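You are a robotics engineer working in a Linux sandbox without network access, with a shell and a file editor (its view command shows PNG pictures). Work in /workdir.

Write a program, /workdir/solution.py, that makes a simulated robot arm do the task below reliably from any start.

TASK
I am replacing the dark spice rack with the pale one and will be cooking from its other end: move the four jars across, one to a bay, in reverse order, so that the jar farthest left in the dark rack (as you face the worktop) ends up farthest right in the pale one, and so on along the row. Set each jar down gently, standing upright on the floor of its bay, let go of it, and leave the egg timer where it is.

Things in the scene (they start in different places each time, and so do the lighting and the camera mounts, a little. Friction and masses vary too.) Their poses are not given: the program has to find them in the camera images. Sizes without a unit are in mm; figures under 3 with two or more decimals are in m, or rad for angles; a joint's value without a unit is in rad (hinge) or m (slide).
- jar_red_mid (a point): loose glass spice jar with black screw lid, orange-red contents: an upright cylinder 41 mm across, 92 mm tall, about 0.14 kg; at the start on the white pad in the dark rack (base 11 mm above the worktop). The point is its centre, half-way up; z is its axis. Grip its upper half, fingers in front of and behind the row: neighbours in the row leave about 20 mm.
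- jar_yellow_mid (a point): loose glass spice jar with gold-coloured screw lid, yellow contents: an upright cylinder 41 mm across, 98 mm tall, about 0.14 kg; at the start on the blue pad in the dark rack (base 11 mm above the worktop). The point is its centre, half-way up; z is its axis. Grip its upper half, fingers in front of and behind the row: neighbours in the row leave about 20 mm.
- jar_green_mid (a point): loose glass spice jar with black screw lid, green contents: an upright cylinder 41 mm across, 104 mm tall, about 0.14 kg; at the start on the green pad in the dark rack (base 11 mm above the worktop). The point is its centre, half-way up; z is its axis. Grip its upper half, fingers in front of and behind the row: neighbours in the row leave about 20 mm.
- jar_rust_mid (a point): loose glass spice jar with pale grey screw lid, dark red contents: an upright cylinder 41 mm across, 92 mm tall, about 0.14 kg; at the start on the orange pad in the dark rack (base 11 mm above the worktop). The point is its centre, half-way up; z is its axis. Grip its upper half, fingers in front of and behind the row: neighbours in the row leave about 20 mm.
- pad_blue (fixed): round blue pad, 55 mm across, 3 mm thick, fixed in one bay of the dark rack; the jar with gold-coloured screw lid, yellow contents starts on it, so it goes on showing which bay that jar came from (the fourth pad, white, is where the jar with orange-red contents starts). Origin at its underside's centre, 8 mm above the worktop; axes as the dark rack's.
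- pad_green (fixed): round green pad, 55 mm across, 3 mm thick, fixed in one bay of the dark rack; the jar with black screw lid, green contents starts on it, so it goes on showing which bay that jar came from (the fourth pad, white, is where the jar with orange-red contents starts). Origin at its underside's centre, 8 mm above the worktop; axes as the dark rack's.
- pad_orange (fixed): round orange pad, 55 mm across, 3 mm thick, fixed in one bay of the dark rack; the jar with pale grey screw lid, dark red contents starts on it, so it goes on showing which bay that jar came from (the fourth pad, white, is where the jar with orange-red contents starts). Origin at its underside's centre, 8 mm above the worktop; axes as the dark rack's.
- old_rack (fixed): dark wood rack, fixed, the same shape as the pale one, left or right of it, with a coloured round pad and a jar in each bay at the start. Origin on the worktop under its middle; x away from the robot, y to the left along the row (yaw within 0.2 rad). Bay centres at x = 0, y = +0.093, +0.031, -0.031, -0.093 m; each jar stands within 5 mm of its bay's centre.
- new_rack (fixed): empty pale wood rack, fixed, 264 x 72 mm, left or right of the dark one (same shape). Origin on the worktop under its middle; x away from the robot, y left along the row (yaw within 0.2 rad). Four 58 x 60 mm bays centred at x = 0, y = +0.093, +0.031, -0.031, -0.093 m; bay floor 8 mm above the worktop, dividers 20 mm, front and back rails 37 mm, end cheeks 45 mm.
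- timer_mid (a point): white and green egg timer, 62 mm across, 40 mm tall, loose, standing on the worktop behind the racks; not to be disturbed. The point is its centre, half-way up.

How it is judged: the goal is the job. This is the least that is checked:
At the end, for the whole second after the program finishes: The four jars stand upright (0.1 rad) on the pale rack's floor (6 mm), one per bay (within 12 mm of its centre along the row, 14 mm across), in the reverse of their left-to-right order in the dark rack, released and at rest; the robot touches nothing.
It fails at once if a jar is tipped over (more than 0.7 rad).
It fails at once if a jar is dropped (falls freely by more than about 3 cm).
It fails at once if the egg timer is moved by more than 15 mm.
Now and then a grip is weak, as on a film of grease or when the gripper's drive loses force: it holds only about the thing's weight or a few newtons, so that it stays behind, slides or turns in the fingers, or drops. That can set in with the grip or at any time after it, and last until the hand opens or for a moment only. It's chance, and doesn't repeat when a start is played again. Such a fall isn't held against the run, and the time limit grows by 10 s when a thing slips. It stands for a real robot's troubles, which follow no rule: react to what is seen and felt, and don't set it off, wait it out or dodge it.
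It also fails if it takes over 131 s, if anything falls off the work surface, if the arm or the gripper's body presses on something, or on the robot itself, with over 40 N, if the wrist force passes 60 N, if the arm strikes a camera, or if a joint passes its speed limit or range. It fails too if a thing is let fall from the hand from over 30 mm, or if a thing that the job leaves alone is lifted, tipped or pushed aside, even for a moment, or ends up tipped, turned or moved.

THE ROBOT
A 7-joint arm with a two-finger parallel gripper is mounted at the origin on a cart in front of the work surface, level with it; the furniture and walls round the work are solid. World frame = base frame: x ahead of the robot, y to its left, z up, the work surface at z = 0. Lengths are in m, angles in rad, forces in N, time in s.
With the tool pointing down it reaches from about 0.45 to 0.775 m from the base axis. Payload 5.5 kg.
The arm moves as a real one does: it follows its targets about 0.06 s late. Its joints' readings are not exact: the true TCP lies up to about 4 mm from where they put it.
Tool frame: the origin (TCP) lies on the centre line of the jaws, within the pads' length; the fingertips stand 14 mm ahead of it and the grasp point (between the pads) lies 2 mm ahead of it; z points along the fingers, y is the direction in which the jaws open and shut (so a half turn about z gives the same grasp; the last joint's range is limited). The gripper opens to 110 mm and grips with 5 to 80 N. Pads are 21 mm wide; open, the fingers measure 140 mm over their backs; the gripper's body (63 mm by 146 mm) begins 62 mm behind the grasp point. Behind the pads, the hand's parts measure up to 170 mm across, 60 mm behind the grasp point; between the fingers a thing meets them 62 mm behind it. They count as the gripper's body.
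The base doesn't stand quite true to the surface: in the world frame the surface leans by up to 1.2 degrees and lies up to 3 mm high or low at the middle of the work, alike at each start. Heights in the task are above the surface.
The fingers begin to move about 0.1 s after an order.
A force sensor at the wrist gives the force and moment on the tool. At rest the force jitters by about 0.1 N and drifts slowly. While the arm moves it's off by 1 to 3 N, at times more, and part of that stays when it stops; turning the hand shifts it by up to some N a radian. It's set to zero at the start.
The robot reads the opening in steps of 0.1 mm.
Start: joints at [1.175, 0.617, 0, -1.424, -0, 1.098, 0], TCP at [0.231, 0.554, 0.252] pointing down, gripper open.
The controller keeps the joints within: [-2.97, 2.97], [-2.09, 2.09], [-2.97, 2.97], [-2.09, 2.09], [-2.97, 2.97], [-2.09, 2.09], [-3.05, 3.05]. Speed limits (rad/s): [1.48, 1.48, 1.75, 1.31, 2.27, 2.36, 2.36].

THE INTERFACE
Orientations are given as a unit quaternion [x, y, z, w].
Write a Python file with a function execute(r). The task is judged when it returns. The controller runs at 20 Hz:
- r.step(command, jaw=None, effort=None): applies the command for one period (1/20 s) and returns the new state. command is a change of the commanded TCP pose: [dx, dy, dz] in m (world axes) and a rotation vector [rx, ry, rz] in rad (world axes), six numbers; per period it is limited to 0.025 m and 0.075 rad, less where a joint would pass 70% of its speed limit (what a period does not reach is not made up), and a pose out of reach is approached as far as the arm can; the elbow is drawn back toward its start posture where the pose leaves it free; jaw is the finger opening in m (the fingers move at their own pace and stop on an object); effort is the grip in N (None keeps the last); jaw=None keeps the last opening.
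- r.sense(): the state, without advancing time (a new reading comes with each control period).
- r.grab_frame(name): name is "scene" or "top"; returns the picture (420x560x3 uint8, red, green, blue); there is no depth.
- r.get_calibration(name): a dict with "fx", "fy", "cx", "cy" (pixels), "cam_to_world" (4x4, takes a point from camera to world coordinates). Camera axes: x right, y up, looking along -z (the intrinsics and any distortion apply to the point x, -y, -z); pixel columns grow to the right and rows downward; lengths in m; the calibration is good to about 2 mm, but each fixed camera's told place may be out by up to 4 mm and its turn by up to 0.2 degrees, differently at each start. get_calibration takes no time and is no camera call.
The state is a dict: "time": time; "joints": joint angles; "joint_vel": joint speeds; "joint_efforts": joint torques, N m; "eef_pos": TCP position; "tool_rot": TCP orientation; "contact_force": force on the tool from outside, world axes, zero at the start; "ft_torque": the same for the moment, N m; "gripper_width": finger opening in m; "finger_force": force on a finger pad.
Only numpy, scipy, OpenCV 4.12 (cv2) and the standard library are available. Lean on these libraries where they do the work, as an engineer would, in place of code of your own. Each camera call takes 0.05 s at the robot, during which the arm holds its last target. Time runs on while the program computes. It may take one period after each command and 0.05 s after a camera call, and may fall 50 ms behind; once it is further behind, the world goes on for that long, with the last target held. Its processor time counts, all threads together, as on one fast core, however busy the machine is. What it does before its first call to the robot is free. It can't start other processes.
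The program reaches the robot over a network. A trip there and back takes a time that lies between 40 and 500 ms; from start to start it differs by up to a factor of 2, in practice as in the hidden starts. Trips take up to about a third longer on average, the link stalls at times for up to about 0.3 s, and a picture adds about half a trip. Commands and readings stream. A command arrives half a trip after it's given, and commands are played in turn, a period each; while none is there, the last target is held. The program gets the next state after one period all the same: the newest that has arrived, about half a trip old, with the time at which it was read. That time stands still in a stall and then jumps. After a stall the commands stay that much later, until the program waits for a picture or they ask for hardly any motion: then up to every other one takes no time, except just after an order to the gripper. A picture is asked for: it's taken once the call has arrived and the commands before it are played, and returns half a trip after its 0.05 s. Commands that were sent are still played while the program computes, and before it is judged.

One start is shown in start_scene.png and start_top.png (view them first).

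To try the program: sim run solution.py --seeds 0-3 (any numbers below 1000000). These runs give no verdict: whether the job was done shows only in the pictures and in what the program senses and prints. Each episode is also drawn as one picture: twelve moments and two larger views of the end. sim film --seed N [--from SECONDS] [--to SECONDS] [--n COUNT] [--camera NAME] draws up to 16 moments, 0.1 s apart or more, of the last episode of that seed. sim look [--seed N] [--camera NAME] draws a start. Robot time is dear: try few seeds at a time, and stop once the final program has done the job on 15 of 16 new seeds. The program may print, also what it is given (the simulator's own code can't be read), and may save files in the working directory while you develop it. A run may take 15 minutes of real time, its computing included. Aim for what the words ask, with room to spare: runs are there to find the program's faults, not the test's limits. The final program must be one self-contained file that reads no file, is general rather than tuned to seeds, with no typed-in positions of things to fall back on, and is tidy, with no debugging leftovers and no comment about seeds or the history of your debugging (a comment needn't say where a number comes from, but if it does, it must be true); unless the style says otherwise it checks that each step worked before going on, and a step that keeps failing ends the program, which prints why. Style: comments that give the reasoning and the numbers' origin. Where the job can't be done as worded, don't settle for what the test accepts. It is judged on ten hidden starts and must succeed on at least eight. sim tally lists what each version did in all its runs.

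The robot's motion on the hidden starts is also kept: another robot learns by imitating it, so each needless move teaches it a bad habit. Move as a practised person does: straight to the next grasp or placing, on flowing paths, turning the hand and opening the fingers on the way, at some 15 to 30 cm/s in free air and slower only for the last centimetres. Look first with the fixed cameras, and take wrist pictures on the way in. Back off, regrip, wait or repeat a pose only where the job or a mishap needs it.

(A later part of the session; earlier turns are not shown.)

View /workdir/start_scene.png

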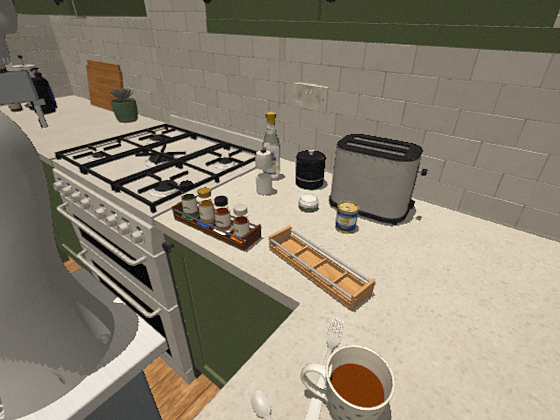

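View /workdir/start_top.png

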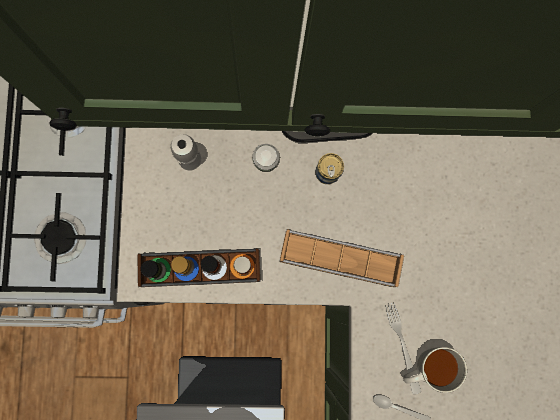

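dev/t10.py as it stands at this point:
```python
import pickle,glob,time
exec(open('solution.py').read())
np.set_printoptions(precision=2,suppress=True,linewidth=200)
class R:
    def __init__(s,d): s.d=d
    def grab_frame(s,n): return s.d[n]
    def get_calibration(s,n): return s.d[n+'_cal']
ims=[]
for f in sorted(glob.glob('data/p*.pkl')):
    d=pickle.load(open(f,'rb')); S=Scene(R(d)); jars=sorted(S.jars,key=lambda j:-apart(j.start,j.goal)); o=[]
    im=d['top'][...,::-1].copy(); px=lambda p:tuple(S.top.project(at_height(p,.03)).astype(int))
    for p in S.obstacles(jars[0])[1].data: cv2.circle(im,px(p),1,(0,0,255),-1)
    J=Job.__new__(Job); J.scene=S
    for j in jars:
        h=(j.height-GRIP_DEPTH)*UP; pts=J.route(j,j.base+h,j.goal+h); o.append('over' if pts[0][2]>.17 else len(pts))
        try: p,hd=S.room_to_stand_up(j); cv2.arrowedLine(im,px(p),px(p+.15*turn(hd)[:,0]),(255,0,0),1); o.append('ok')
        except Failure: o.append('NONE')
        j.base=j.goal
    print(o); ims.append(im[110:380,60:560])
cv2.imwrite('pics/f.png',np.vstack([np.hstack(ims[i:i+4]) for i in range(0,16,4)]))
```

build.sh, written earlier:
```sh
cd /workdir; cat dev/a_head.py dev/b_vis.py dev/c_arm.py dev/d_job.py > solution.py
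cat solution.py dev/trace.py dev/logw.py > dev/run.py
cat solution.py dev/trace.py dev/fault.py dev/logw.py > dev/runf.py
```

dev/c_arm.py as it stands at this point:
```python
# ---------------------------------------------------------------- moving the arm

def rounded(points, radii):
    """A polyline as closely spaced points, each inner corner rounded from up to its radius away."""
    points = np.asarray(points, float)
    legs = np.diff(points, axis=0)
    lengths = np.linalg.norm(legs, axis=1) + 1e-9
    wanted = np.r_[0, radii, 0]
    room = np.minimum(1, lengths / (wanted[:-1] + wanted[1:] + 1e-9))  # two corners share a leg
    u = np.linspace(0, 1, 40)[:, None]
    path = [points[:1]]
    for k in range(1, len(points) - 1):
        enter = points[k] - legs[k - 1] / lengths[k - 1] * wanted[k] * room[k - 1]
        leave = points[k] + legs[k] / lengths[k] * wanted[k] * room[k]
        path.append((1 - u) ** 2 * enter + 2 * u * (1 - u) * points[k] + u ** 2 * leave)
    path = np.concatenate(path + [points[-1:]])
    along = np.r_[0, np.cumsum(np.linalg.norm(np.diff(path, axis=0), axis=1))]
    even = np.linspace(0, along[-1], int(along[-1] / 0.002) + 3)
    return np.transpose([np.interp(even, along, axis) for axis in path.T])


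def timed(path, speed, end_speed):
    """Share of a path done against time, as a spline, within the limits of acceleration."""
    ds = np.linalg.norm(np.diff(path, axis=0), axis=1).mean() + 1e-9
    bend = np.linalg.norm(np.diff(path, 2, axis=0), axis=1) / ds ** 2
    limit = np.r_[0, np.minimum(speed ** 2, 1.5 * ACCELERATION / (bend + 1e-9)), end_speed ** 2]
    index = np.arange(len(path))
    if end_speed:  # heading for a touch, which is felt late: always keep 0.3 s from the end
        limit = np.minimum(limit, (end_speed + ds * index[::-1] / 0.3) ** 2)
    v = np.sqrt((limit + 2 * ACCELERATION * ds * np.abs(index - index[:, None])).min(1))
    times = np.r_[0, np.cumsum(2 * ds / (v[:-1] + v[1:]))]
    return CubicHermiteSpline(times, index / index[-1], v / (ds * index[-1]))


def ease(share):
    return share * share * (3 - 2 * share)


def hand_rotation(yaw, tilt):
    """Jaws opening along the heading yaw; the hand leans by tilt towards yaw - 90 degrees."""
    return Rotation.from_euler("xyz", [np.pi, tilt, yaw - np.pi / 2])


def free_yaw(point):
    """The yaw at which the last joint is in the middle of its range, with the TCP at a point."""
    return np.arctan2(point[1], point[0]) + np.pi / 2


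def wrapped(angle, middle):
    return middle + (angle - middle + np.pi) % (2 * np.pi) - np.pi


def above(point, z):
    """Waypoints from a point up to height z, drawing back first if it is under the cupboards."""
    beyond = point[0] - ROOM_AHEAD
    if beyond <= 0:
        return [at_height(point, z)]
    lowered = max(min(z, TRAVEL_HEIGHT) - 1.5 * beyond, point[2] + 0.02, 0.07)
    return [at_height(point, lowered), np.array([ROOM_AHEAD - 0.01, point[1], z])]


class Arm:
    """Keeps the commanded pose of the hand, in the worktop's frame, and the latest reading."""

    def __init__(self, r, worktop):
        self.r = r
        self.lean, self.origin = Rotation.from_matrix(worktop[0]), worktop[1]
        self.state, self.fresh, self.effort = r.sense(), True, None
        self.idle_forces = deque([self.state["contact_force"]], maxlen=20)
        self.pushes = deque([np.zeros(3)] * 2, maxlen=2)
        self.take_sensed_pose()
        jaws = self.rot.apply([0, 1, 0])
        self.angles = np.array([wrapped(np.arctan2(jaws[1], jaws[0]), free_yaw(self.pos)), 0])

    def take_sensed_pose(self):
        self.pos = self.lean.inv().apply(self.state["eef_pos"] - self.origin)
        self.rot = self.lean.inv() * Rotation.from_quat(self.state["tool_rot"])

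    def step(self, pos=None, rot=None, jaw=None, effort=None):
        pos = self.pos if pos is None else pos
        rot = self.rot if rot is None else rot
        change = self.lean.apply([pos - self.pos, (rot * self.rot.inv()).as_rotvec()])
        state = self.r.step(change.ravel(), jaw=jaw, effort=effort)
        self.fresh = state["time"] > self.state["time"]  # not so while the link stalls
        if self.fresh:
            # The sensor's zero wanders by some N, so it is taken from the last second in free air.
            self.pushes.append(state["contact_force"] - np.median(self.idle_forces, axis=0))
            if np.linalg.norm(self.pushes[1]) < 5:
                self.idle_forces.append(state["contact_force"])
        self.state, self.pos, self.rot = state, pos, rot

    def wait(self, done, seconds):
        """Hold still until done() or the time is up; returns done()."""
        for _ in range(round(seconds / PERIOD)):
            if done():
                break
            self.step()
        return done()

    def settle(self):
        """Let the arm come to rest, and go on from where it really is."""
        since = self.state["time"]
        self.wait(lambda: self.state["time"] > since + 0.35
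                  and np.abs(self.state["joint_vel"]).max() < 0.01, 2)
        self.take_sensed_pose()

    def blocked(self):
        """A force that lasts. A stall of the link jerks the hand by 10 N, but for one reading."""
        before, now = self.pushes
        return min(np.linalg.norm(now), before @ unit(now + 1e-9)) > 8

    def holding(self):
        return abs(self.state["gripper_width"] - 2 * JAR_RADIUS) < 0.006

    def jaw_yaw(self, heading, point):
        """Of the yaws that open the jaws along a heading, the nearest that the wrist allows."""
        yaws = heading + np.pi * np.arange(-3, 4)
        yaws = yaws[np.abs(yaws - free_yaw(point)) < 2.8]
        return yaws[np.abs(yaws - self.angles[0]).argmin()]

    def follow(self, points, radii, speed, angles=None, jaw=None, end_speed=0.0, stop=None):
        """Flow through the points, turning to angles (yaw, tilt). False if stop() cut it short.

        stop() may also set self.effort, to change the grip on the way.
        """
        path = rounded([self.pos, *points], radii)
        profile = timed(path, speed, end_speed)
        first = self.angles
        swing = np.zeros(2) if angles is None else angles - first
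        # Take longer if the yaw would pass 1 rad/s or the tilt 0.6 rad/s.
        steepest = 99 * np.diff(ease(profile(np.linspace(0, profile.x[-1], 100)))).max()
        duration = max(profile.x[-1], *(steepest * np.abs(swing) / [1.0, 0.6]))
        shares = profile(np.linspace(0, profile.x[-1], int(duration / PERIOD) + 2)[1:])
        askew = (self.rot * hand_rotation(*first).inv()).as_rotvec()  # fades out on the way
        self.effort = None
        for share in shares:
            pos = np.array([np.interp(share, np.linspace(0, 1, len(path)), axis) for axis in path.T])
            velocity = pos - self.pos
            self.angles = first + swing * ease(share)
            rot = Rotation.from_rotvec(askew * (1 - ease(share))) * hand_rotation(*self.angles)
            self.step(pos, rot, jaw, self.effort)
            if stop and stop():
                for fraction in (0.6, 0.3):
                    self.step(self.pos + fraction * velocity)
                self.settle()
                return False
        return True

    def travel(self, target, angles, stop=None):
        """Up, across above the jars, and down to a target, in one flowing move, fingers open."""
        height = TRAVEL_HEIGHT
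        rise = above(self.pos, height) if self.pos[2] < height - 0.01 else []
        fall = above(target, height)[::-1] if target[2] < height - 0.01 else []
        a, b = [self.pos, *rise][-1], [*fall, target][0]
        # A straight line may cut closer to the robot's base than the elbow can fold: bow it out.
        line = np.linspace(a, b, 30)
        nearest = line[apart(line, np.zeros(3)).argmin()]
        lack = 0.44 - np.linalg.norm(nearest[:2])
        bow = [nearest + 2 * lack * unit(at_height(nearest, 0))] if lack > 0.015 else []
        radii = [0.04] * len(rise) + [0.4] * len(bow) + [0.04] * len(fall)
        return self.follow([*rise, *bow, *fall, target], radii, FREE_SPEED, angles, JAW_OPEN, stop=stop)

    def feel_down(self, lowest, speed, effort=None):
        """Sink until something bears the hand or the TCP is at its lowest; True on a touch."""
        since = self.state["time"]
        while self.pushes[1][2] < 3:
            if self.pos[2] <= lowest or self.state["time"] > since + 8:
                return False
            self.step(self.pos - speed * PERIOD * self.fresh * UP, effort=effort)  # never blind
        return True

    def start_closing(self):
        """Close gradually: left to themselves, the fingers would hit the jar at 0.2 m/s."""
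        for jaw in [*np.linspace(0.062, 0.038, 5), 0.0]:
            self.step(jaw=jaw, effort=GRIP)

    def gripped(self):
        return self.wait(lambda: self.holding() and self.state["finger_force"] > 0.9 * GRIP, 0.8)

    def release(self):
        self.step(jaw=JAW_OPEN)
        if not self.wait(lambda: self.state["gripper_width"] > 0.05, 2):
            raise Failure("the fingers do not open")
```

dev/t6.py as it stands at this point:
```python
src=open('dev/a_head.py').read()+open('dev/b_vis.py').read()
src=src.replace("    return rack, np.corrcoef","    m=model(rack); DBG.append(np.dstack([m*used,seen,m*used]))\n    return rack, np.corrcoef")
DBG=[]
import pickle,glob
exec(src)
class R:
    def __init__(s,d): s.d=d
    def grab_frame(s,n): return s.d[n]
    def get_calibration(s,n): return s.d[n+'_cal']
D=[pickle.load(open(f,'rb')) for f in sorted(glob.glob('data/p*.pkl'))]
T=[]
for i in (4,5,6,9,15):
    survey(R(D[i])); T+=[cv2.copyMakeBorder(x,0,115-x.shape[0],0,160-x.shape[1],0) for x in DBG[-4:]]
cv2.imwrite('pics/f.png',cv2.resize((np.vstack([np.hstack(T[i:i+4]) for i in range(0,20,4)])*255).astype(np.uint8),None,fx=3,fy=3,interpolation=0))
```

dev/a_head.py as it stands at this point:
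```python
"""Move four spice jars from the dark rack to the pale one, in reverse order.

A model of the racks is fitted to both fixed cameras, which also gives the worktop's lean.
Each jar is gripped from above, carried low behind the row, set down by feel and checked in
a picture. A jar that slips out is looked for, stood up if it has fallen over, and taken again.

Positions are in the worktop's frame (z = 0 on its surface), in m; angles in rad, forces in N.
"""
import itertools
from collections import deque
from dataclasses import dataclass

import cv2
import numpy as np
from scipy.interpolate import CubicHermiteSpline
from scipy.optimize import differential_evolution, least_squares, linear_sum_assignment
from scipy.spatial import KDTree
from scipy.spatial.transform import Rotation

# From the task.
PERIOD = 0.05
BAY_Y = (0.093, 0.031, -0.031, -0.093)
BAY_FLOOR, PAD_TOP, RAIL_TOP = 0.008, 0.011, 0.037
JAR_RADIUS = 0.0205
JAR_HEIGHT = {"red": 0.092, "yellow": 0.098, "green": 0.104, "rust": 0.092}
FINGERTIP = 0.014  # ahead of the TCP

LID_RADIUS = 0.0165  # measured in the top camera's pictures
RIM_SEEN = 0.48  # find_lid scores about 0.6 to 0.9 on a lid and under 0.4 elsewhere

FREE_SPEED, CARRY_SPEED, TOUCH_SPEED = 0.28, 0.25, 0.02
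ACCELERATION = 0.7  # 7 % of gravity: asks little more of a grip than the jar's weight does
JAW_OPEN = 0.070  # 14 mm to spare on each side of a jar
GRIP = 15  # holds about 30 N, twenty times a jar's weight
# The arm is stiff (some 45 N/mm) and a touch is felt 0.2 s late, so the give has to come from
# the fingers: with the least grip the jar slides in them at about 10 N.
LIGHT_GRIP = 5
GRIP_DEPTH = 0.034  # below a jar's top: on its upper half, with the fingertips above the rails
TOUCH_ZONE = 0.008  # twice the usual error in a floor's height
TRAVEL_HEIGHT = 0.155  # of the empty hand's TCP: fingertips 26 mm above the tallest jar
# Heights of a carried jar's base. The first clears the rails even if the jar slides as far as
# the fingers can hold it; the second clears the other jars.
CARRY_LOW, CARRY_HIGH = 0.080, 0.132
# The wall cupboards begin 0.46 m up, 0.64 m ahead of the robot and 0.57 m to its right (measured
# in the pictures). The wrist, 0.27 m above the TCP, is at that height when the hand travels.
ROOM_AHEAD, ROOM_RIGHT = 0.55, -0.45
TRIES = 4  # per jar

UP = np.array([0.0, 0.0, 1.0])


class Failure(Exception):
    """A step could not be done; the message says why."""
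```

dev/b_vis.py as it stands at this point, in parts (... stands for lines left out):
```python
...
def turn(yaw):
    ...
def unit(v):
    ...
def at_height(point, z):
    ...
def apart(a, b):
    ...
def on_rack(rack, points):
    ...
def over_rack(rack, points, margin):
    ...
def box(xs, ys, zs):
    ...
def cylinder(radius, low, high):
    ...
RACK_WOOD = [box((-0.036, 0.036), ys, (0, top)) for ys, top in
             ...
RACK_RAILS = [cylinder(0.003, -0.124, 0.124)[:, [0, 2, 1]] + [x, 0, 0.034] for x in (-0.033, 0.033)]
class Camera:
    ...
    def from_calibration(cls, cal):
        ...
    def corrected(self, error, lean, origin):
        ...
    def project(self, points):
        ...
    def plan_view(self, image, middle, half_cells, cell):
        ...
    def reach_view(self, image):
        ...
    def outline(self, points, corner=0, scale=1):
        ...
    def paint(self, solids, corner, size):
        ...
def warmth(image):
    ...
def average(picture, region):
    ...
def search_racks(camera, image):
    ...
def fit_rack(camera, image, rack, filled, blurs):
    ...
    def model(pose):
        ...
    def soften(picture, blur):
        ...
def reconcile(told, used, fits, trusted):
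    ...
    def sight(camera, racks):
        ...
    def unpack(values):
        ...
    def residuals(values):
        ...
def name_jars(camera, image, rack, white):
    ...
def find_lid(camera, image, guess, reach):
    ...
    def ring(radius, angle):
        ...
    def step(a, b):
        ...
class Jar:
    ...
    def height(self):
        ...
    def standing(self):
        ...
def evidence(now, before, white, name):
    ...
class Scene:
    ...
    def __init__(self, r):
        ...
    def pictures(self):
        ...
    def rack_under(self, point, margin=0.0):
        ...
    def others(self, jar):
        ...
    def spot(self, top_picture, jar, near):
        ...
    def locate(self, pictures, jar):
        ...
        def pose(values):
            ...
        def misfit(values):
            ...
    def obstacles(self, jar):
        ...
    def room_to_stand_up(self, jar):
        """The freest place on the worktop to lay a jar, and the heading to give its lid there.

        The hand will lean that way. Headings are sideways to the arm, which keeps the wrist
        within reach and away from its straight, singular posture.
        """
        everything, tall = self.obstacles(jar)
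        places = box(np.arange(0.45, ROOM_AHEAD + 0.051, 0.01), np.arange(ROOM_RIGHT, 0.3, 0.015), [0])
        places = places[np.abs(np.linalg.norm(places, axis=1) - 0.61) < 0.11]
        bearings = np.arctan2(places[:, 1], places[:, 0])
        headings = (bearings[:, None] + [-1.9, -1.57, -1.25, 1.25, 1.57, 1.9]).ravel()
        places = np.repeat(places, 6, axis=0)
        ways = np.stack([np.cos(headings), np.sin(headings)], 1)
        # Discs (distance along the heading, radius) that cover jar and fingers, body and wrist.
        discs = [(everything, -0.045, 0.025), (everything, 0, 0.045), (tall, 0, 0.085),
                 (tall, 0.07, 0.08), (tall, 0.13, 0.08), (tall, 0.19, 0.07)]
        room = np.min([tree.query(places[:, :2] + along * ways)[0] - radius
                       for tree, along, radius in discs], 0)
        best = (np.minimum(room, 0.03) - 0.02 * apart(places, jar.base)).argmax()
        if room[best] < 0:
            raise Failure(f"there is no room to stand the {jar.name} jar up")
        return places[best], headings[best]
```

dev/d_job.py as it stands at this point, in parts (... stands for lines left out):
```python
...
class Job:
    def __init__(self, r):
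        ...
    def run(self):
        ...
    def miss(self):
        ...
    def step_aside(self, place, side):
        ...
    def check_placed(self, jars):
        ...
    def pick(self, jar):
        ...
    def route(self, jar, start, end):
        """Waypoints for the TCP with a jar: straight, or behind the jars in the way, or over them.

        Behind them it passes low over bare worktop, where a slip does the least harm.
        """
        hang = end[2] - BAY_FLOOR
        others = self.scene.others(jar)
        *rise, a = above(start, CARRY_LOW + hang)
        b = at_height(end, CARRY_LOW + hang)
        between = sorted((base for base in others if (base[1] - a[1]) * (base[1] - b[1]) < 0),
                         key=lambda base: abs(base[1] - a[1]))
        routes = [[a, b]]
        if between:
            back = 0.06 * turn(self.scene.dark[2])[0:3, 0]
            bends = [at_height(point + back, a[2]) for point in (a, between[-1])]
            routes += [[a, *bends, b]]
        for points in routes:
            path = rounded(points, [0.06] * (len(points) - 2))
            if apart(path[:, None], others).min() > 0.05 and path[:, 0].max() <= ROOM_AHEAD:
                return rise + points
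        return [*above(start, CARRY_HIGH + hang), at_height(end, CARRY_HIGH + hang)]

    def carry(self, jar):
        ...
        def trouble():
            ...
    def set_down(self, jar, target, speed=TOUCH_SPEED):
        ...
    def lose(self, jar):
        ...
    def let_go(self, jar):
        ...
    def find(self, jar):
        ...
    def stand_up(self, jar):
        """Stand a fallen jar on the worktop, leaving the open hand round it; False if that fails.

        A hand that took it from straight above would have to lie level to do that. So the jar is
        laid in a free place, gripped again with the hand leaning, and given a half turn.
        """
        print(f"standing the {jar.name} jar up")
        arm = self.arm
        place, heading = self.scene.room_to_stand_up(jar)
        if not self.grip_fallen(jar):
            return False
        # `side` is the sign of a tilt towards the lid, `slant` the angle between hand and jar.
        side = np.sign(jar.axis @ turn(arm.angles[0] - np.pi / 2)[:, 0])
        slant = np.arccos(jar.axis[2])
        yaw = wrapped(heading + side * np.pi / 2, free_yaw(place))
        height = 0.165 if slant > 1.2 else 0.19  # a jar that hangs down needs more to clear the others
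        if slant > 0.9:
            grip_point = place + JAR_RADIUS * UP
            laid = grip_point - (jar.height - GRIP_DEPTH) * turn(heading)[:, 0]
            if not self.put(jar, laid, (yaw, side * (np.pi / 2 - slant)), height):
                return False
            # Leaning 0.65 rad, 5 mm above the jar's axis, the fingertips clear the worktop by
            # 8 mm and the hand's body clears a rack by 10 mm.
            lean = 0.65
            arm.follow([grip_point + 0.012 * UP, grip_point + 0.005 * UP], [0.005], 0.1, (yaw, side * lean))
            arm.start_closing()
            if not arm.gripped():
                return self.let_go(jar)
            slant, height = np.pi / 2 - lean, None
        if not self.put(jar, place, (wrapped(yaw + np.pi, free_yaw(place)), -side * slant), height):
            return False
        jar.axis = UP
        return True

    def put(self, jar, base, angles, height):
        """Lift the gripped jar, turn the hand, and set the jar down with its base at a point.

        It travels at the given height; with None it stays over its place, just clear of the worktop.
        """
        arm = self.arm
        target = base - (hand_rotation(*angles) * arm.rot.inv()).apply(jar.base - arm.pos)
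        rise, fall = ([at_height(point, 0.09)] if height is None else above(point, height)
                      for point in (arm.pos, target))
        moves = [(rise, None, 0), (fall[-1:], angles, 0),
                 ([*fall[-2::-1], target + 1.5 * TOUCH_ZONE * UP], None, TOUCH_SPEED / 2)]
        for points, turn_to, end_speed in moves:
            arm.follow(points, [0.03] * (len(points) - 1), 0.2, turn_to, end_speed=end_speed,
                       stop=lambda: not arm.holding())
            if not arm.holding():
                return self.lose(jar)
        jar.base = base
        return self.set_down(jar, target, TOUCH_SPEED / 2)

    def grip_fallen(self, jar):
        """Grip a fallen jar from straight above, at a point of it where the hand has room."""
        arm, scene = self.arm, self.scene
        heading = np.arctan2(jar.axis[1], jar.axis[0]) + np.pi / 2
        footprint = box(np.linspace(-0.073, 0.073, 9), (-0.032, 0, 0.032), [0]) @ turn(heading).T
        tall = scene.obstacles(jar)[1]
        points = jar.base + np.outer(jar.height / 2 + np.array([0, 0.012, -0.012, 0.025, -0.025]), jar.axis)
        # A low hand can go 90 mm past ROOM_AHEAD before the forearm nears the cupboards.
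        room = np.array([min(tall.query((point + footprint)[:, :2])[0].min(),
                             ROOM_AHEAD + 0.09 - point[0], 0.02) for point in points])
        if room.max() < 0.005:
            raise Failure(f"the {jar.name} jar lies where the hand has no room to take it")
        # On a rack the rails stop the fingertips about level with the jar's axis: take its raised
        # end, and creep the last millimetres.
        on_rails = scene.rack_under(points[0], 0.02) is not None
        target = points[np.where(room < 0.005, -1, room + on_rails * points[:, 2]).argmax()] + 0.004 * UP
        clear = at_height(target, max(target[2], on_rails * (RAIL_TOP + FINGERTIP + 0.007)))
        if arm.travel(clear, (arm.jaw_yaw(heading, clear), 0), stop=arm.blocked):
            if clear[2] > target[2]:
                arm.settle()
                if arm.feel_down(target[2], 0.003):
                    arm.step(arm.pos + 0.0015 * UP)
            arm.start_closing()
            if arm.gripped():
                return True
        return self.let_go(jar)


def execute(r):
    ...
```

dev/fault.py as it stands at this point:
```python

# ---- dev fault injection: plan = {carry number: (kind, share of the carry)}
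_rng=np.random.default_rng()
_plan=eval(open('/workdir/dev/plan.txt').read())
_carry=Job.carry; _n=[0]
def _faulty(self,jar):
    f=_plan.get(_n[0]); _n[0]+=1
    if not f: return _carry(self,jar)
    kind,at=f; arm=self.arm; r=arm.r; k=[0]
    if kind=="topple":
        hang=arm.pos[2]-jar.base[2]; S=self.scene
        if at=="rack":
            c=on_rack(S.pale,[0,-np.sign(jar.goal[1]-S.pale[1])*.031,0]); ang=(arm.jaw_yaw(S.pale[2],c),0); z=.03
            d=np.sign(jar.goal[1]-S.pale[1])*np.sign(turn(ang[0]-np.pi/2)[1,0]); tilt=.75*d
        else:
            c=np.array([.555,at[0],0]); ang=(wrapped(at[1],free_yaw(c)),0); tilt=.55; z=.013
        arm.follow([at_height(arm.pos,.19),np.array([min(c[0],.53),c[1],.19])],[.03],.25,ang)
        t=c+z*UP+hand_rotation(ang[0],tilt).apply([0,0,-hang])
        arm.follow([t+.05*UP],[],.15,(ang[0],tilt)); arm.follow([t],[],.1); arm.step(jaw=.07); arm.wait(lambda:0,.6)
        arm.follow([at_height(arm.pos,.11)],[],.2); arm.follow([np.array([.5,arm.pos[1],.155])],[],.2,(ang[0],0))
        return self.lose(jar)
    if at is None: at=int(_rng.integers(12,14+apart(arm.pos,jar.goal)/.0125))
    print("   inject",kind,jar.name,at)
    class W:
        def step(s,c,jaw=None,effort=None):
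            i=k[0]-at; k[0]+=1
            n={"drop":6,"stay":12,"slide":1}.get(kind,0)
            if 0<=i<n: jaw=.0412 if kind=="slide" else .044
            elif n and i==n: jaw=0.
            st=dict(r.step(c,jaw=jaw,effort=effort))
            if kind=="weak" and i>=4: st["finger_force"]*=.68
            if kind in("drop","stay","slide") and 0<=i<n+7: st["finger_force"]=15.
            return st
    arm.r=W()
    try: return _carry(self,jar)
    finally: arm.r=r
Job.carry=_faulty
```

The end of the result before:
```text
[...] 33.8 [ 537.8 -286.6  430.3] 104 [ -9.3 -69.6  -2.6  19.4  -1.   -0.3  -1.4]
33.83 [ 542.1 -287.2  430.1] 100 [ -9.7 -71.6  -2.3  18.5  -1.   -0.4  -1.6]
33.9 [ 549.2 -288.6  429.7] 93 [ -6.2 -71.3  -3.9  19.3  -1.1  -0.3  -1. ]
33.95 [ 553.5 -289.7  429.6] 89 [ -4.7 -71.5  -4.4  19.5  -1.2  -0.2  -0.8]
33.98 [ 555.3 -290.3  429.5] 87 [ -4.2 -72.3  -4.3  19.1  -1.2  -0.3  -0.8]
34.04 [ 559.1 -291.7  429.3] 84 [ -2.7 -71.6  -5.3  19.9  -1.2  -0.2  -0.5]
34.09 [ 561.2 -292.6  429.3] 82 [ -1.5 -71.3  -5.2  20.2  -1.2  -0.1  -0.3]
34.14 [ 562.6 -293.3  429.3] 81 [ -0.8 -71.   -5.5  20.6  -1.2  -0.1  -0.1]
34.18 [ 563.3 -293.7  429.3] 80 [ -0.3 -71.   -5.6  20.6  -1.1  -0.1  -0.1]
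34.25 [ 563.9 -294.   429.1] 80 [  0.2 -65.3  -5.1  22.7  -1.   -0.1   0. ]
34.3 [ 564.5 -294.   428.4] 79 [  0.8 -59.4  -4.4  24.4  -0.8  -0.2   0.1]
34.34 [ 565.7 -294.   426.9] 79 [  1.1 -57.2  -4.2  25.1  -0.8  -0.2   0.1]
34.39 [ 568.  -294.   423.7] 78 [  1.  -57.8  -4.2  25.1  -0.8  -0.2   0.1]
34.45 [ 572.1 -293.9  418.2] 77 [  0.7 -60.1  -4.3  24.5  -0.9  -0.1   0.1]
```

```bash
cd /workdir; cat > dev/jd.py <<'E'
import pickle,sys,numpy as np
np.set_printoptions(precision=2,suppress=True,linewidth=200)
L=pickle.load(open('data/run_%s.pkl'%sys.argv[1],'rb'))
for r in L['rows'][::int(sys.argv[4])]:
    s=r[3]
    if float(sys.argv[2])<=s['time']<=float(sys.argv[3]): print('%.2f'%s['time'],(s['eef_pos']*1000).round(),s['joints'],s['joint_vel'],r[0][3:]*20)
E
python3 dev/jd.py 9fabb 0 12.2 6; echo; python3 dev/jd.py 31d3a 13 49 20;echo;  python3 dev/jd.py d6925 24 35 12
```

```text
0.57 [231. 554. 252.] [ 1.18  0.62 -0.   -1.42 -0.    1.1  -0.  ] [-0. -0. -0. -0. -0.  0.  0.] [-0.  0. -0.]
0.88 [241. 538. 250.] [ 1.15  0.6  -0.   -1.46  0.    1.08 -0.02] [-0.2  -0.17 -0.04 -0.33  0.02 -0.16 -0.19] [-0.    0.   -0.13]
1.17 [276. 480. 243.] [ 1.07  0.53 -0.03 -1.59  0.02  1.02 -0.08] [-0.34 -0.23 -0.12 -0.46  0.07 -0.22 -0.14] [-0.    0.   -0.46]
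1.48 [320. 407. 234.] [ 0.96  0.47 -0.07 -1.71  0.04  0.96 -0.09] [-0.34 -0.16 -0.19 -0.35  0.1  -0.18  0.06] [-0.    0.01 -0.72]
1.78 [359. 333. 226.] [ 0.86  0.43 -0.14 -1.81  0.08  0.91 -0.05] [-0.33 -0.1  -0.21 -0.25  0.11 -0.14  0.2 ] [-0.    0.01 -0.92]
2.08 [392. 258. 218.] [ 0.75  0.41 -0.21 -1.87  0.11  0.87  0.03] [-0.37 -0.04 -0.25 -0.18  0.13 -0.11  0.31] [-0.    0.01 -1.05]
2.30 [413. 202. 211.] [ 0.67  0.41 -0.27 -1.9   0.15  0.85  0.1 ] [-0.35  0.02 -0.3  -0.11  0.17 -0.08  0.34] [ 0.    0.01 -1.14]
2.68 [427. 159. 206.] [ 0.6   0.41 -0.31 -1.92  0.17  0.84  0.16] [-0.41  0.05 -0.23 -0.06  0.14 -0.06  0.38] [ 0.    0.01 -1.16]
2.98 [449.  79. 198.] [ 0.48  0.44 -0.38 -1.92  0.23  0.83  0.28] [-0.44  0.12 -0.22  0.03  0.19 -0.02  0.4 ] [ 0.    0.01 -1.12]
3.28 [465.  -2. 189.] [ 0.35  0.48 -0.44 -1.9   0.29  0.83  0.4 ] [-0.5   0.17 -0.14  0.12  0.17  0.02  0.41] [ 0.    0.01 -1.03]
3.58 [476. -84. 180.] [ 0.2   0.54 -0.48 -1.85  0.34  0.84  0.51] [-0.52  0.21 -0.08  0.21  0.15  0.06  0.38] [-0.    0.01 -0.87]
3.88 [ 481. -166.  172.] [ 0.04  0.61 -0.5  -1.78  0.38  0.86  0.62] [-0.55  0.24 -0.02  0.29  0.11  0.09  0.33] [-0.    0.   -0.66]
4.18 [ 481. -249.  163.] [-0.13  0.68 -0.5  -1.68  0.41  0.9   0.7 ] [-0.56  0.25  0.04  0.38  0.05  0.13  0.23] [-0.    0.   -0.35]
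4.48 [ 476. -331.  154.] [-0.29  0.76 -0.48 -1.55  0.41  0.94  0.75] [-0.53  0.27  0.11  0.44 -0.02  0.14  0.09] [-0.    0.   -0.12]
4.78 [ 473. -372.  118.] [-0.4   0.85 -0.42 -1.48  0.41  0.91  0.78] [-0.19  0.33  0.25  0.01  0.01 -0.36  0.1 ] [-0.  0. -0.]
5.08 [ 473. -372.   77.] [-0.44  0.91 -0.36 -1.48  0.39  0.83  0.8 ] [-0.09  0.03  0.15  0.   -0.12 -0.08  0.08] [0. 0. 0.]
5.38 [ 473. -372.   76.] [-0.46  0.9  -0.32 -1.48  0.35  0.82  0.83] [-0.08 -0.02  0.12 -0.   -0.12 -0.04  0.08] [0. 0. 0.]
5.68 [ 473. -372.   76.] [-0.48  0.89 -0.28 -1.48  0.32  0.82  0.85] [-0.07 -0.02  0.1   0.   -0.11 -0.02  0.07] [-0.  0. -0.]
5.98 [ 473. -372.   77.] [-0.5   0.89 -0.25 -1.48  0.29  0.81  0.87] [-0.06 -0.03  0.09 -0.   -0.1   0.    0.07] [-0.    0.   -0.05]
6.28 [ 473. -372.   84.] [-0.52  0.87 -0.23 -1.49  0.26  0.82  0.9 ] [-0.04 -0.07  0.07 -0.   -0.09  0.05  0.1 ] [-0.    0.   -0.19]
6.58 [ 473. -372.   98.] [-0.53  0.85 -0.22 -1.48  0.23  0.84  0.94] [-0.02 -0.1   0.02  0.   -0.06  0.09  0.21] [-0.    0.01 -0.46]
6.88 [ 473. -372.  120.] [-0.53  0.82 -0.22 -1.48  0.22  0.88  1.04] [ 0.03 -0.12 -0.05  0.02 -0.01  0.14  0.44] [-0.    0.01 -0.65]
7.18 [ 473. -373.  145.] [-0.51  0.78 -0.24 -1.47  0.22  0.92  1.2 ] [ 0.05 -0.11 -0.08  0.03  0.02  0.15  0.62] [-0.    0.01 -0.56]
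7.47 [ 473. -372.  165.] [-0.5   0.75 -0.26 -1.47  0.23  0.96  1.38] [ 0.06 -0.09 -0.05  0.01  0.    0.1   0.59] [-0.    0.01 -0.52]
7.78 [ 475. -364.  180.] [-0.48  0.73 -0.27 -1.47  0.23  0.98  1.56] [ 0.08 -0.07 -0.03 -0.04 -0.    0.03  0.57] [-0.    0.01 -0.79]
8.08 [ 479. -348.  185.] [-0.44  0.71 -0.29 -1.49  0.23  0.99  1.77] [ 0.16 -0.05 -0.07 -0.09  0.05 -0.02  0.83] [-0.    0.01 -0.98]
8.38 [ 485. -325.  186.] [-0.38  0.69 -0.32 -1.52  0.25  0.98  2.06] [ 0.22 -0.04 -0.11 -0.1   0.08 -0.03  1.04] [-0.    0.01 -0.99]
8.68 [ 491. -301.  186.] [-0.32  0.68 -0.35 -1.55  0.28  0.97  2.37] [ 0.22 -0.03 -0.1  -0.09  0.07 -0.03  1.06] [-0.    0.01 -0.96]
8.98 [ 497. -277.  187.] [-0.25  0.67 -0.38 -1.57  0.3   0.96  2.7 ] [ 0.21 -0.03 -0.08 -0.08  0.06 -0.02  1.05] [-0.    0.01 -0.88]
9.28 [ 503. -253.  187.] [-0.17  0.67 -0.43 -1.59  0.33  0.96  2.98] [ 0.53  0.07 -0.56 -0.06  0.42  0.06  0.71] [-0.    0.01 -0.76]
9.58 [ 507. -232.  186.] [ 0.09  0.76 -0.78 -1.61  0.61  1.04  3.04] [ 0.84  0.47 -1.22 -0.04  1.01  0.4   0.03] [-0.    0.01 -0.6 ]
9.88 [ 511. -212.  186.] [ 0.31  0.95 -1.13 -1.62  0.92  1.21  3.05] [ 0.62  0.83 -1.22 -0.04  1.11  0.77  0.01] [-0.    0.   -0.36]
10.18 [ 515. -194.  185.] [ 0.43  1.25 -1.49 -1.63  1.26  1.5   3.05] [ 0.17  1.04 -1.06 -0.02  1.    1.04  0.  ] [-0.    0.   -0.13]
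10.47 [ 515. -187.  186.] [ 0.43  1.55 -1.79 -1.64  1.54  1.81  3.05] [-0.11  0.81 -0.82 -0.12  0.75  0.87  0.01] [-0.    0.   -0.02]
10.78 [ 508. -179.  186.] [ 0.44  1.59 -1.83 -1.67  1.57  1.86  3.05] [ 0.05  0.01 -0.01 -0.06  0.    0.01  0.  ] [-0.  0. -0.]
11.08 [ 507. -175.  186.] [ 0.45  1.59 -1.84 -1.68  1.57  1.86  3.05] [ 0.01  0.   -0.   -0.01  0.    0.    0.  ] [0.03 0.01 0.  ]
11.38 [ 508. -176.  183.] [ 0.44  1.59 -1.83 -1.68  1.57  1.85  3.05] [-0.05 -0.02  0.08  0.05  0.01 -0.03 -0.  ] [0.32 0.1  0.  ]
11.68 [ 513. -182.  173.] [ 0.4   1.57 -1.78 -1.63  1.57  1.86  3.05] [-0.26 -0.1   0.24  0.28 -0.01  0.13  0.  ] [0.53 0.17 0.  ]
11.98 [ 518. -190.  159.] [ 0.3   1.55 -1.7  -1.53  1.57  1.93  3.05] [-0.39 -0.07  0.3   0.4  -0.    0.28  0.  ] [0.53 0.17 0.  ]

14.08 [300. 448. 240.] [ 1.15  0.51 -0.23 -1.65  0.14  0.99  2.82] [-0.42 -0.19 -0.02 -0.39 -0.01 -0.19 -0.53] [-0.   -0.    0.06]
15.07 [417. 203. 213.] [ 0.64  0.41 -0.23 -1.9   0.13  0.85  2.2 ] [-0.59 -0.01  0.01 -0.11  0.01 -0.09 -0.71] [-0.   -0.    0.12]
16.07 [468.  -7. 191.] [ 0.16  0.46 -0.23 -1.89  0.15  0.81  1.62] [-0.5   0.11  0.03  0.1   0.01 -0.01 -0.59] [-0.   -0.    0.11]
17.08 [ 477. -285.  164.] [-0.42  0.66 -0.17 -1.63  0.14  0.87  1.01] [-0.51  0.27  0.07  0.41 -0.03  0.14 -0.47] [-0.   -0.    0.03]
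18.08 [ 469. -403.   66.] [-0.65  0.92 -0.1  -1.42  0.12  0.81  0.84] [-0.02 -0.    0.04  0.   -0.04 -0.01  0.03] [0. 0. 0.]
19.08 [ 469. -403.  104.] [-0.67  0.86 -0.07 -1.42  0.08  0.87  0.87] [-0.01 -0.33  0.01  0.03 -0.05  0.34  0.02] [-0.   -0.    0.04]
20.08 [ 531. -264.  137.] [-0.44  0.76 -0.03 -1.51  0.04  0.87  1.08] [ 0.34 -0.21  0.05 -0.4  -0.04 -0.19  0.29] [-0.   -0.    0.11]
21.08 [490. -21. 139.] [-0.06  0.58  0.01 -1.85  0.01  0.71  1.42] [ 0.46 -0.11  0.04 -0.19 -0.03 -0.09  0.42] [-0.   -0.    0.06]
22.08 [456. 138.  95.] [ 0.27  0.64  0.03 -1.91 -0.01  0.59  1.73] [ 0.01  0.17 -0.01 -0.    0.   -0.17 -0.01] [-0. -0.  0.]
23.09 [456. 139.  65.] [ 0.27  0.71  0.02 -1.9  -0.01  0.53  1.73] [ 0.    0.05 -0.01  0.    0.   -0.04 -0.  ] [0. 0. 0.]
24.09 [456. 137. 128.] [ 0.27  0.57  0.02 -1.9  -0.    0.66  1.73] [-0.08 -0.44 -0.    0.02  0.02  0.45 -0.06] [ 0.    0.   -0.09]
25.08 [ 460. -103.  155.] [-0.2   0.52 -0.04 -1.9   0.04  0.72  1.28] [-0.52  0.12 -0.07  0.2   0.05  0.09 -0.47] [ 0.    0.   -0.12]
26.08 [ 465. -338.  120.] [-0.59  0.76 -0.06 -1.58  0.06  0.81  0.95] [-0.06  0.39  0.04  0.01  0.01 -0.37 -0.01] [ 0.  0. -0.]
27.48 [ 465. -339.  101.] [-0.61  0.79 -0.03 -1.58  0.05  0.78  0.97] [-0.01  0.    0.01 -0.   -0.01 -0.    0.01] [0. 0. 0.]
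28.49 [ 465. -339.  101.] [-0.62  0.79 -0.02 -1.58  0.03  0.78  0.98] [-0.01 -0.    0.01  0.   -0.01 -0.    0.01] [-0. -0.  0.]
29.49 [ 465. -338.   74.] [-0.62  0.83 -0.01 -1.58  0.03  0.73  0.98] [-0.    0.04  0.01  0.   -0.01 -0.03  0.  ] [0. 0. 0.]
30.48 [ 464. -338.   73.] [-0.63  0.83 -0.01 -1.59  0.02  0.73  0.98] [-0.   -0.    0.   -0.   -0.   -0.    0.01] [-0. -0.  0.]
31.50 [ 524. -306.  142.] [-0.53  0.78  0.   -1.46  0.01  0.91  1.07] [ 0.37 -0.12  0.03 -0.22 -0.03 -0.1   0.31] [-0.   -0.    0.11]
32.49 [496. -66. 145.] [-0.17  0.59  0.04 -1.82 -0.02  0.74  1.37] [ 0.43 -0.15  0.04 -0.27 -0.03 -0.13  0.36] [-0.  -0.   0.1]
33.50 [463.  75.  95.] [ 0.12  0.63  0.05 -1.93 -0.04  0.58  1.62] [ 0.01  0.13 -0.01 -0.   -0.   -0.13  0.  ] [-0. -0.  0.]
34.49 [463.  76.  73.] [ 0.13  0.68  0.04 -1.93 -0.03  0.53  1.61] [ 0.   -0.   -0.01 -0.    0.01 -0.   -0.01] [ 0.  0. -0.]
35.49 [466.  -5. 156.] [-0.03  0.51  0.02 -1.92  0.    0.72  1.46] [-0.54  0.03 -0.08  0.04  0.06  0.02 -0.5 ] [ 0.    0.   -0.17]
36.48 [ 476. -267.  145.] [-0.49  0.66 -0.04 -1.67  0.05  0.81  1.07] [-0.2   0.31  0.    0.18  0.01 -0.12 -0.15] [ 0.    0.   -0.04]
37.69 [ 476. -278.   77.] [-0.51  0.79 -0.02 -1.66  0.04  0.69  1.07] [-0.01 -0.2   0.   -0.   -0.02  0.19  0.01] [-0.   -0.    0.04]
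38.75 [ 530. -215.  137.] [-0.39  0.72 -0.   -1.59  0.01  0.84  1.17] [ 0.33 -0.24  0.05 -0.45 -0.04 -0.22  0.24] [-0.   -0.    0.16]
39.74 [473.   8. 130.] [-0.02  0.57  0.04 -1.91 -0.02  0.66  1.47] [ 0.18  0.19  0.   -0.09 -0.02 -0.29  0.16] [-0.   -0.    0.01]
40.73 [471.  14.  75.] [ 0.    0.68  0.03 -1.92 -0.02  0.54  1.47] [ 0.   -0.   -0.01  0.    0.01  0.   -0.01] [ 0.  0. -0.]
41.75 [471. -72. 156.] [-0.16  0.52  0.   -1.89  0.01  0.73  1.35] [-0.5   0.08 -0.1   0.13  0.07  0.06 -0.39] [ 0.    0.   -0.23]
42.75 [ 470. -212.   80.] [-0.41  0.73 -0.03 -1.78  0.05  0.64  1.17] [-0.01  0.02  0.01  0.   -0.01 -0.02  0.01] [0. 0. 0.]
44.04 [ 474. -156.  150.] [-0.32  0.57  0.   -1.82  0.01  0.75  1.23] [ 0.41 -0.11  0.09 -0.2  -0.07 -0.09  0.27] [-0.   -0.    0.27]
45.05 [479. -47. 105.] [-0.13  0.63  0.04 -1.89 -0.02  0.63  1.35] [ 0.01  0.16 -0.01 -0.01 -0.   -0.17 -0.02] [-0. -0.  0.]
46.05 [479. -47.  75.] [-0.13  0.69  0.03 -1.89 -0.02  0.56  1.34] [ 0.    0.04 -0.    0.    0.01 -0.04 -0.  ] [0. 0. 0.]
47.05 [479. -48. 111.] [-0.12  0.62  0.03 -1.89 -0.01  0.64  1.34] [-0.02 -0.45  0.01  0.03  0.02  0.48 -0.03] [0. 0. 0.]

24.34 [458. -40. 180.] [ 0.01  0.45 -0.13 -1.93  0.1   0.77  1.38] [-0.56  0.14 -0.05  0.12  0.06 -0.01 -0.65] [-0.   -0.    0.02]
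24.94 [ 458. -205.  162.] [-0.33  0.56 -0.13 -1.81  0.12  0.78  1.03] [-0.54  0.22  0.02  0.28  0.01  0.07 -0.52] [-0.   -0.    0.01]
25.54 [ 451. -280.   81.] [-0.49  0.75 -0.09 -1.73  0.12  0.67  0.89] [-0.05  0.35  0.08  0.    0.   -0.34 -0.  ] [-0. -0.  0.]
26.15 [ 451. -280.   56.] [-0.51  0.8  -0.07 -1.73  0.11  0.62  0.9 ] [-0.02  0.    0.03 -0.   -0.03 -0.    0.02] [0. 0. 0.]
26.73 [ 451. -280.   56.] [-0.52  0.8  -0.05 -1.73  0.09  0.62  0.91] [-0.02 -0.    0.02  0.   -0.03 -0.    0.02] [0. 0. 0.]
27.35 [ 451. -280.   56.] [-0.53  0.8  -0.04 -1.73  0.08  0.62  0.93] [-0.01  0.    0.02  0.   -0.02 -0.    0.02] [0. 0. 0.]
27.94 [ 451. -280.   56.] [-0.54  0.8  -0.03 -1.73  0.06  0.62  0.93] [-0.01  0.01  0.01  0.   -0.02 -0.    0.01] [0. 0. 0.]
28.54 [ 451. -280.   54.] [-0.54  0.8  -0.02 -1.73  0.05  0.62  0.94] [-0.01  0.01  0.01 -0.   -0.01 -0.    0.01] [0. 0. 0.]
29.14 [ 451. -280.   52.] [-0.55  0.81 -0.02 -1.73  0.05  0.61  0.95] [-0.01  0.    0.01  0.   -0.01 -0.    0.01] [0. 0. 0.]
29.74 [ 451. -280.   51.] [-0.55  0.81 -0.01 -1.73  0.04  0.61  0.95] [-0.01 -0.    0.01 -0.   -0.01 -0.    0.01] [0. 0. 0.]
30.33 [ 451. -280.   50.] [-0.56  0.81 -0.01 -1.73  0.04  0.61  0.96] [-0.01  0.01  0.01  0.   -0.01 -0.01  0.01] [0. 0. 0.]
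30.94 [ 451. -280.   48.] [-0.56  0.82 -0.01 -1.73  0.03  0.6   0.96] [-0.    0.01  0.    0.   -0.01 -0.    0.01] [0. 0. 0.]
31.55 [ 451. -280.   48.] [-0.56  0.82 -0.   -1.73  0.03  0.6   0.96] [-0.    0.    0.    0.   -0.01 -0.    0.  ] [0. 0. 0.]
32.15 [ 451. -280.   61.] [-0.56  0.79 -0.   -1.73  0.02  0.63  0.97] [-0.   -0.25  0.   -0.02 -0.01  0.23  0.01] [ 0.  0. -0.]
32.75 [ 451. -281.  160.] [-0.56  0.61 -0.   -1.72  0.02  0.82  0.97] [-0.   -0.11  0.    0.03 -0.    0.13  0.  ] [-0.  0. -0.]
33.35 [ 475. -295.  163.] [-0.52  0.65 -0.04 -1.64  0.01  0.85  1.1 ] [ 0.33  0.17 -0.3   0.29 -0.04  0.06  0.88] [-0.28  0.09 -0.99]
33.95 [ 531. -325.  163.] [-0.35  0.79 -0.21 -1.4  -0.01  0.98  1.63] [ 0.02  0.16 -0.02  0.29 -0.02  0.18  0.25] [-0.    0.   -0.02]
```

```bash
cd /workdir; python3 - <<'E'
s=open('dev/c_arm.py').read()
s=s.replace("towards yaw - 90 degrees","towards yaw + 90 degrees").replace("[np.pi, tilt, yaw - np.pi / 2]","[np.pi, tilt, yaw + np.pi / 2]")
old=s[s.index("def above("):s.index("class Arm")]
new='''def above(point, z):
    """Waypoints from a point up to height z; from under the cupboards they first draw back.

    That way round keeps the wrist 20 mm or more from the cupboards' lower edge.
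    """
    x, y = point[:2]
    if x <= ROOM_AHEAD:
        return [np.array([x, y, z])]
    under = [np.array([x, y, 0.085])] if x > ROOM_AHEAD + 0.035 else []
    return [*under, np.array([min(x, ROOM_AHEAD + 0.03), y, 0.1]), np.array([ROOM_AHEAD - 0.02, y, z])]


'''
s=s.replace(old,new)
old=s[s.index("        since = self.state[\"time\"]\n        self.wait(lambda"):s.index("    def blocked")]
new='''        since, resting = self.state["time"], 0
        while resting < 2 and self.state["time"] < since + 2:
            before = self.state["eef_pos"]
            self.step()
            if self.fresh and self.state["time"] > since + 0.3:
                resting = resting + 1 if np.linalg.norm(self.state["eef_pos"] - before) < 0.0002 else 0
        self.take_sensed_pose()

'''
s=s.replace(old,new)
open('dev/c_arm.py','w').write(s)

s=open('dev/a_head.py').read()
old=s[s.index("# The wall cupboards"):s.index("TRIES =")]
new='''# The wall cupboards begin 0.46 m up, 0.64 m ahead of the robot and about 0.57 m to its right
# (measured in the pictures). The wrist, a ball of 80 mm radius 0.27 m above the TCP, is about
# that high when the hand travels. These limits on the TCP leave it some 20 mm.
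ROOM_AHEAD, ROOM_RIGHT = 0.54, -0.45
'''
s=s.replace(old,new); open('dev/a_head.py','w').write(s)

s=open('dev/b_vis.py').read()
s=s.replace("np.arange(0.45, ROOM_AHEAD + 0.051, 0.01)","np.arange(0.45, ROOM_AHEAD + 0.055, 0.01)")
open('dev/b_vis.py','w').write(s)

s=open('dev/d_job.py').read()
s=s.replace("turn(arm.angles[0] - np.pi / 2)","turn(arm.angles[0] + np.pi / 2)").replace("wrapped(heading + side * np.pi / 2","wrapped(heading - side * np.pi / 2")
old=s[s.index("        routes = [[a, b]]"):s.index("        return [*above(start, CARRY_HIGH")]
new='''        routes = [[a, b]]
        if between:
            back = 0.06 * turn(self.scene.dark[2])[:, 0]
            bends = [at_height(point + back, a[2]) for point in (a, between[-1])]
            routes.append([a, *np.minimum(bends, [ROOM_AHEAD, np.inf, np.inf]), b])
        for points in routes:
            path = rounded(points, [0.06] * (len(points) - 2))
            if apart(path[:, None], others).min() > 2 * JAR_RADIUS + 0.01:
                return rise + points
'''
s=s.replace(old,new)
old=s[s.index("        rise, fall = ([at_height"):s.index("        for points, turn_to")]
new='''        last = [target + 1.5 * TOUCH_ZONE * UP], angles, TOUCH_SPEED / 2
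        low = at_height(target, 0.085)
        if height is None:
            moves = [([at_height(arm.pos, low[2])], None, 0), ([low], angles, 0), last]
        else:  # the tilt comes last: up by the cupboards it would swing the wrist into them
            *fall, over = above(low + 0.0 * UP, height)
            moves = [(above(arm.pos, height), None, 0), ([over], (angles[0], 0), 0),
                     ([*fall[::-1], low], None, 0), last]
'''.replace("low + 0.0 * UP","low")
s=s.replace(old,new)
s=s.replace('''        # A low hand can go 90 mm past ROOM_AHEAD before the forearm nears the cupboards.''','''        # A low hand can go 85 mm past ROOM_AHEAD before the forearm nears the cupboards.''')
open('dev/d_job.py','w').write(s)
s=open('dev/fault.py').read()
s=s.replace("ang[0]-np.pi/2","ang[0]+np.pi/2").replace("np.array([min(c[0],.53),c[1],.19])],[.03],.25,ang)","np.array([min(c[0],.52),c[1],.19])],[.03],.25,ang)").replace("arm.follow([t+.05*UP],[],.15,(ang[0],tilt))","arm.follow([at_height(t,.13),t+.03*UP],[.02],.15); arm.follow([t+.02*UP],[],.15,(ang[0],tilt))").replace("arm.follow([at_height(arm.pos,.11)],[],.2); arm.follow([np.array([.5,arm.pos[1],.155])],[],.2,(ang[0],0))","arm.follow([arm.pos+.04*UP],[],.2); arm.follow([at_height(arm.pos,.125)],[],.2,(ang[0],0))").replace("c=np.array([.555,","c=np.array([.55,")
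open('dev/fault.py','w').write(s)
E
sh dev/build.sh; python3 dev/t10.py; echo '{0:("topple",(-0.09,1.2)),3:("topple",(-0.12,2.0))}' > dev/plan.txt; sim run dev/runf.py --seeds 18;  echo '{0:("topple","rack")}' > dev/plan.txt; sim run dev/runf.py --seeds 17
```

```text
[4, 'ok', 4, 'ok', 4, 'ok', 2, 'ok']
[4, 'ok', 4, 'ok', 4, 'ok', 2, 'ok']
[4, 'ok', 4, 'ok', 4, 'ok', 2, 'ok']
[4, 'ok', 4, 'ok', 4, 'ok', 2, 'ok']
['over', 'ok', 4, 'ok', 4, 'ok', 2, 'ok']
[4, 'ok', 4, 'ok', 4, 'ok', 2, 'ok']
[4, 'ok', 4, 'ok', 4, 'ok', 2, 'ok']
[4, 'ok', 4, 'ok', 4, 'ok', 2, 'ok']
[4, 'ok', 4, 'ok', 4, 'ok', 2, 'ok']
[4, 'ok', 4, 'ok', 4, 'ok', 2, 'ok']
['over', 'ok', 4, 'ok', 4, 'ok', 2, 'ok']
[4, 'ok', 4, 'ok', 4, 'ok', 2, 'ok']
[4, 'ok', 4, 'ok', 4, 'ok', 2, 'ok']
[4, 'ok', 4, 'ok', 4, 'ok', 2, 'ok']
[4, 'ok', 4, 'ok', 4, 'ok', 2, 'ok']
[4, 'ok', 4, 'ok', 4, 'ok', 2, 'ok']
seed 18: stopped at 44.48 s: the force at the wrist passed 60 N (44.48 s, 0.66 s of it while the program computed)
  peaks (forces smoothed over 0.04 s; joint_speed as a share of its limit): {'wrist_N': 61.35, 'joint_speed': 0.6}
  printed:
    the green jar slipped out of the fingers
       21.0s found green [534.9 -75.3   0. ] [  0.   0. 100.] False
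       28.0s set green True dz -8.0 maxF 1.3
       31.2s seen [('green', array([2.8, 0.6]))]
       35.6s set rust True dz -5.0 maxF 11.0
       38.5s seen [('rust', array([ 0.7, -0.7]))]
    log 9fabb
seed 18 drawn, picture: /workdir/pics/film_45_18.png
1 run
seed 17: ran (129.81 s, 1.56 s of it while the program computed)
  peaks (forces smoothed over 0.04 s; joint_speed as a share of its limit): {'wrist_N': 11.07, 'joint_speed': 0.49}
  printed:
    the red jar slipped out of the fingers
       21.6s found red [ 447.9 -259.9   46.4] [  4.3 -98.  -19.4] False
    standing the red jar up
       21.6s spot [ 560. -360.    0.] -2.14
       36.4s set red True dz -5.0 maxF 9.4
       53.4s set red True dz -7.0 maxF 10.0
       60.9s set red True dz 4.0 maxF 9.1
    the red jar is not standing properly in its bay
       64.4s seen [('red', array([0., 0.]))]
       71.1s found red [ 450.3 -346.5   25.5] [  6.8 -84.3  53.3] False
    standing the red jar up
       71.1s spot [ 560. -360.    0.] -2.14
       84.3s set red True dz -2.5 maxF 9.8
       98.2s set red True dz -8.0 maxF 10.0
       106.4s set red True dz -6.0 maxF 10.0
       109.8s seen [('red', array([1. , 6.3]))]
       114.4s set yellow True dz -8.0 maxF 1.3
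       117.4s seen [('yellow', array([ 1.1, -7.8]))]
       121.3s set green True dz -6.0 maxF 10.0
       123.8s seen [('green', array([-0.8, -2.8]))]
       126.6s set rust True dz -4.0 maxF 10.0
       128.4s seen [('red', array([0.9, 5.6])), ('yellow', array([ 1.1, -7.8])), ('green', array([-0.8, -2.8])), ('rust', array([ 0.7, -0. ]))]
    all four jars stand in the pale rack, in reverse order
    log d6925
seed 17 drawn, picture: /workdir/pics/film_46_17.png
1 run
```

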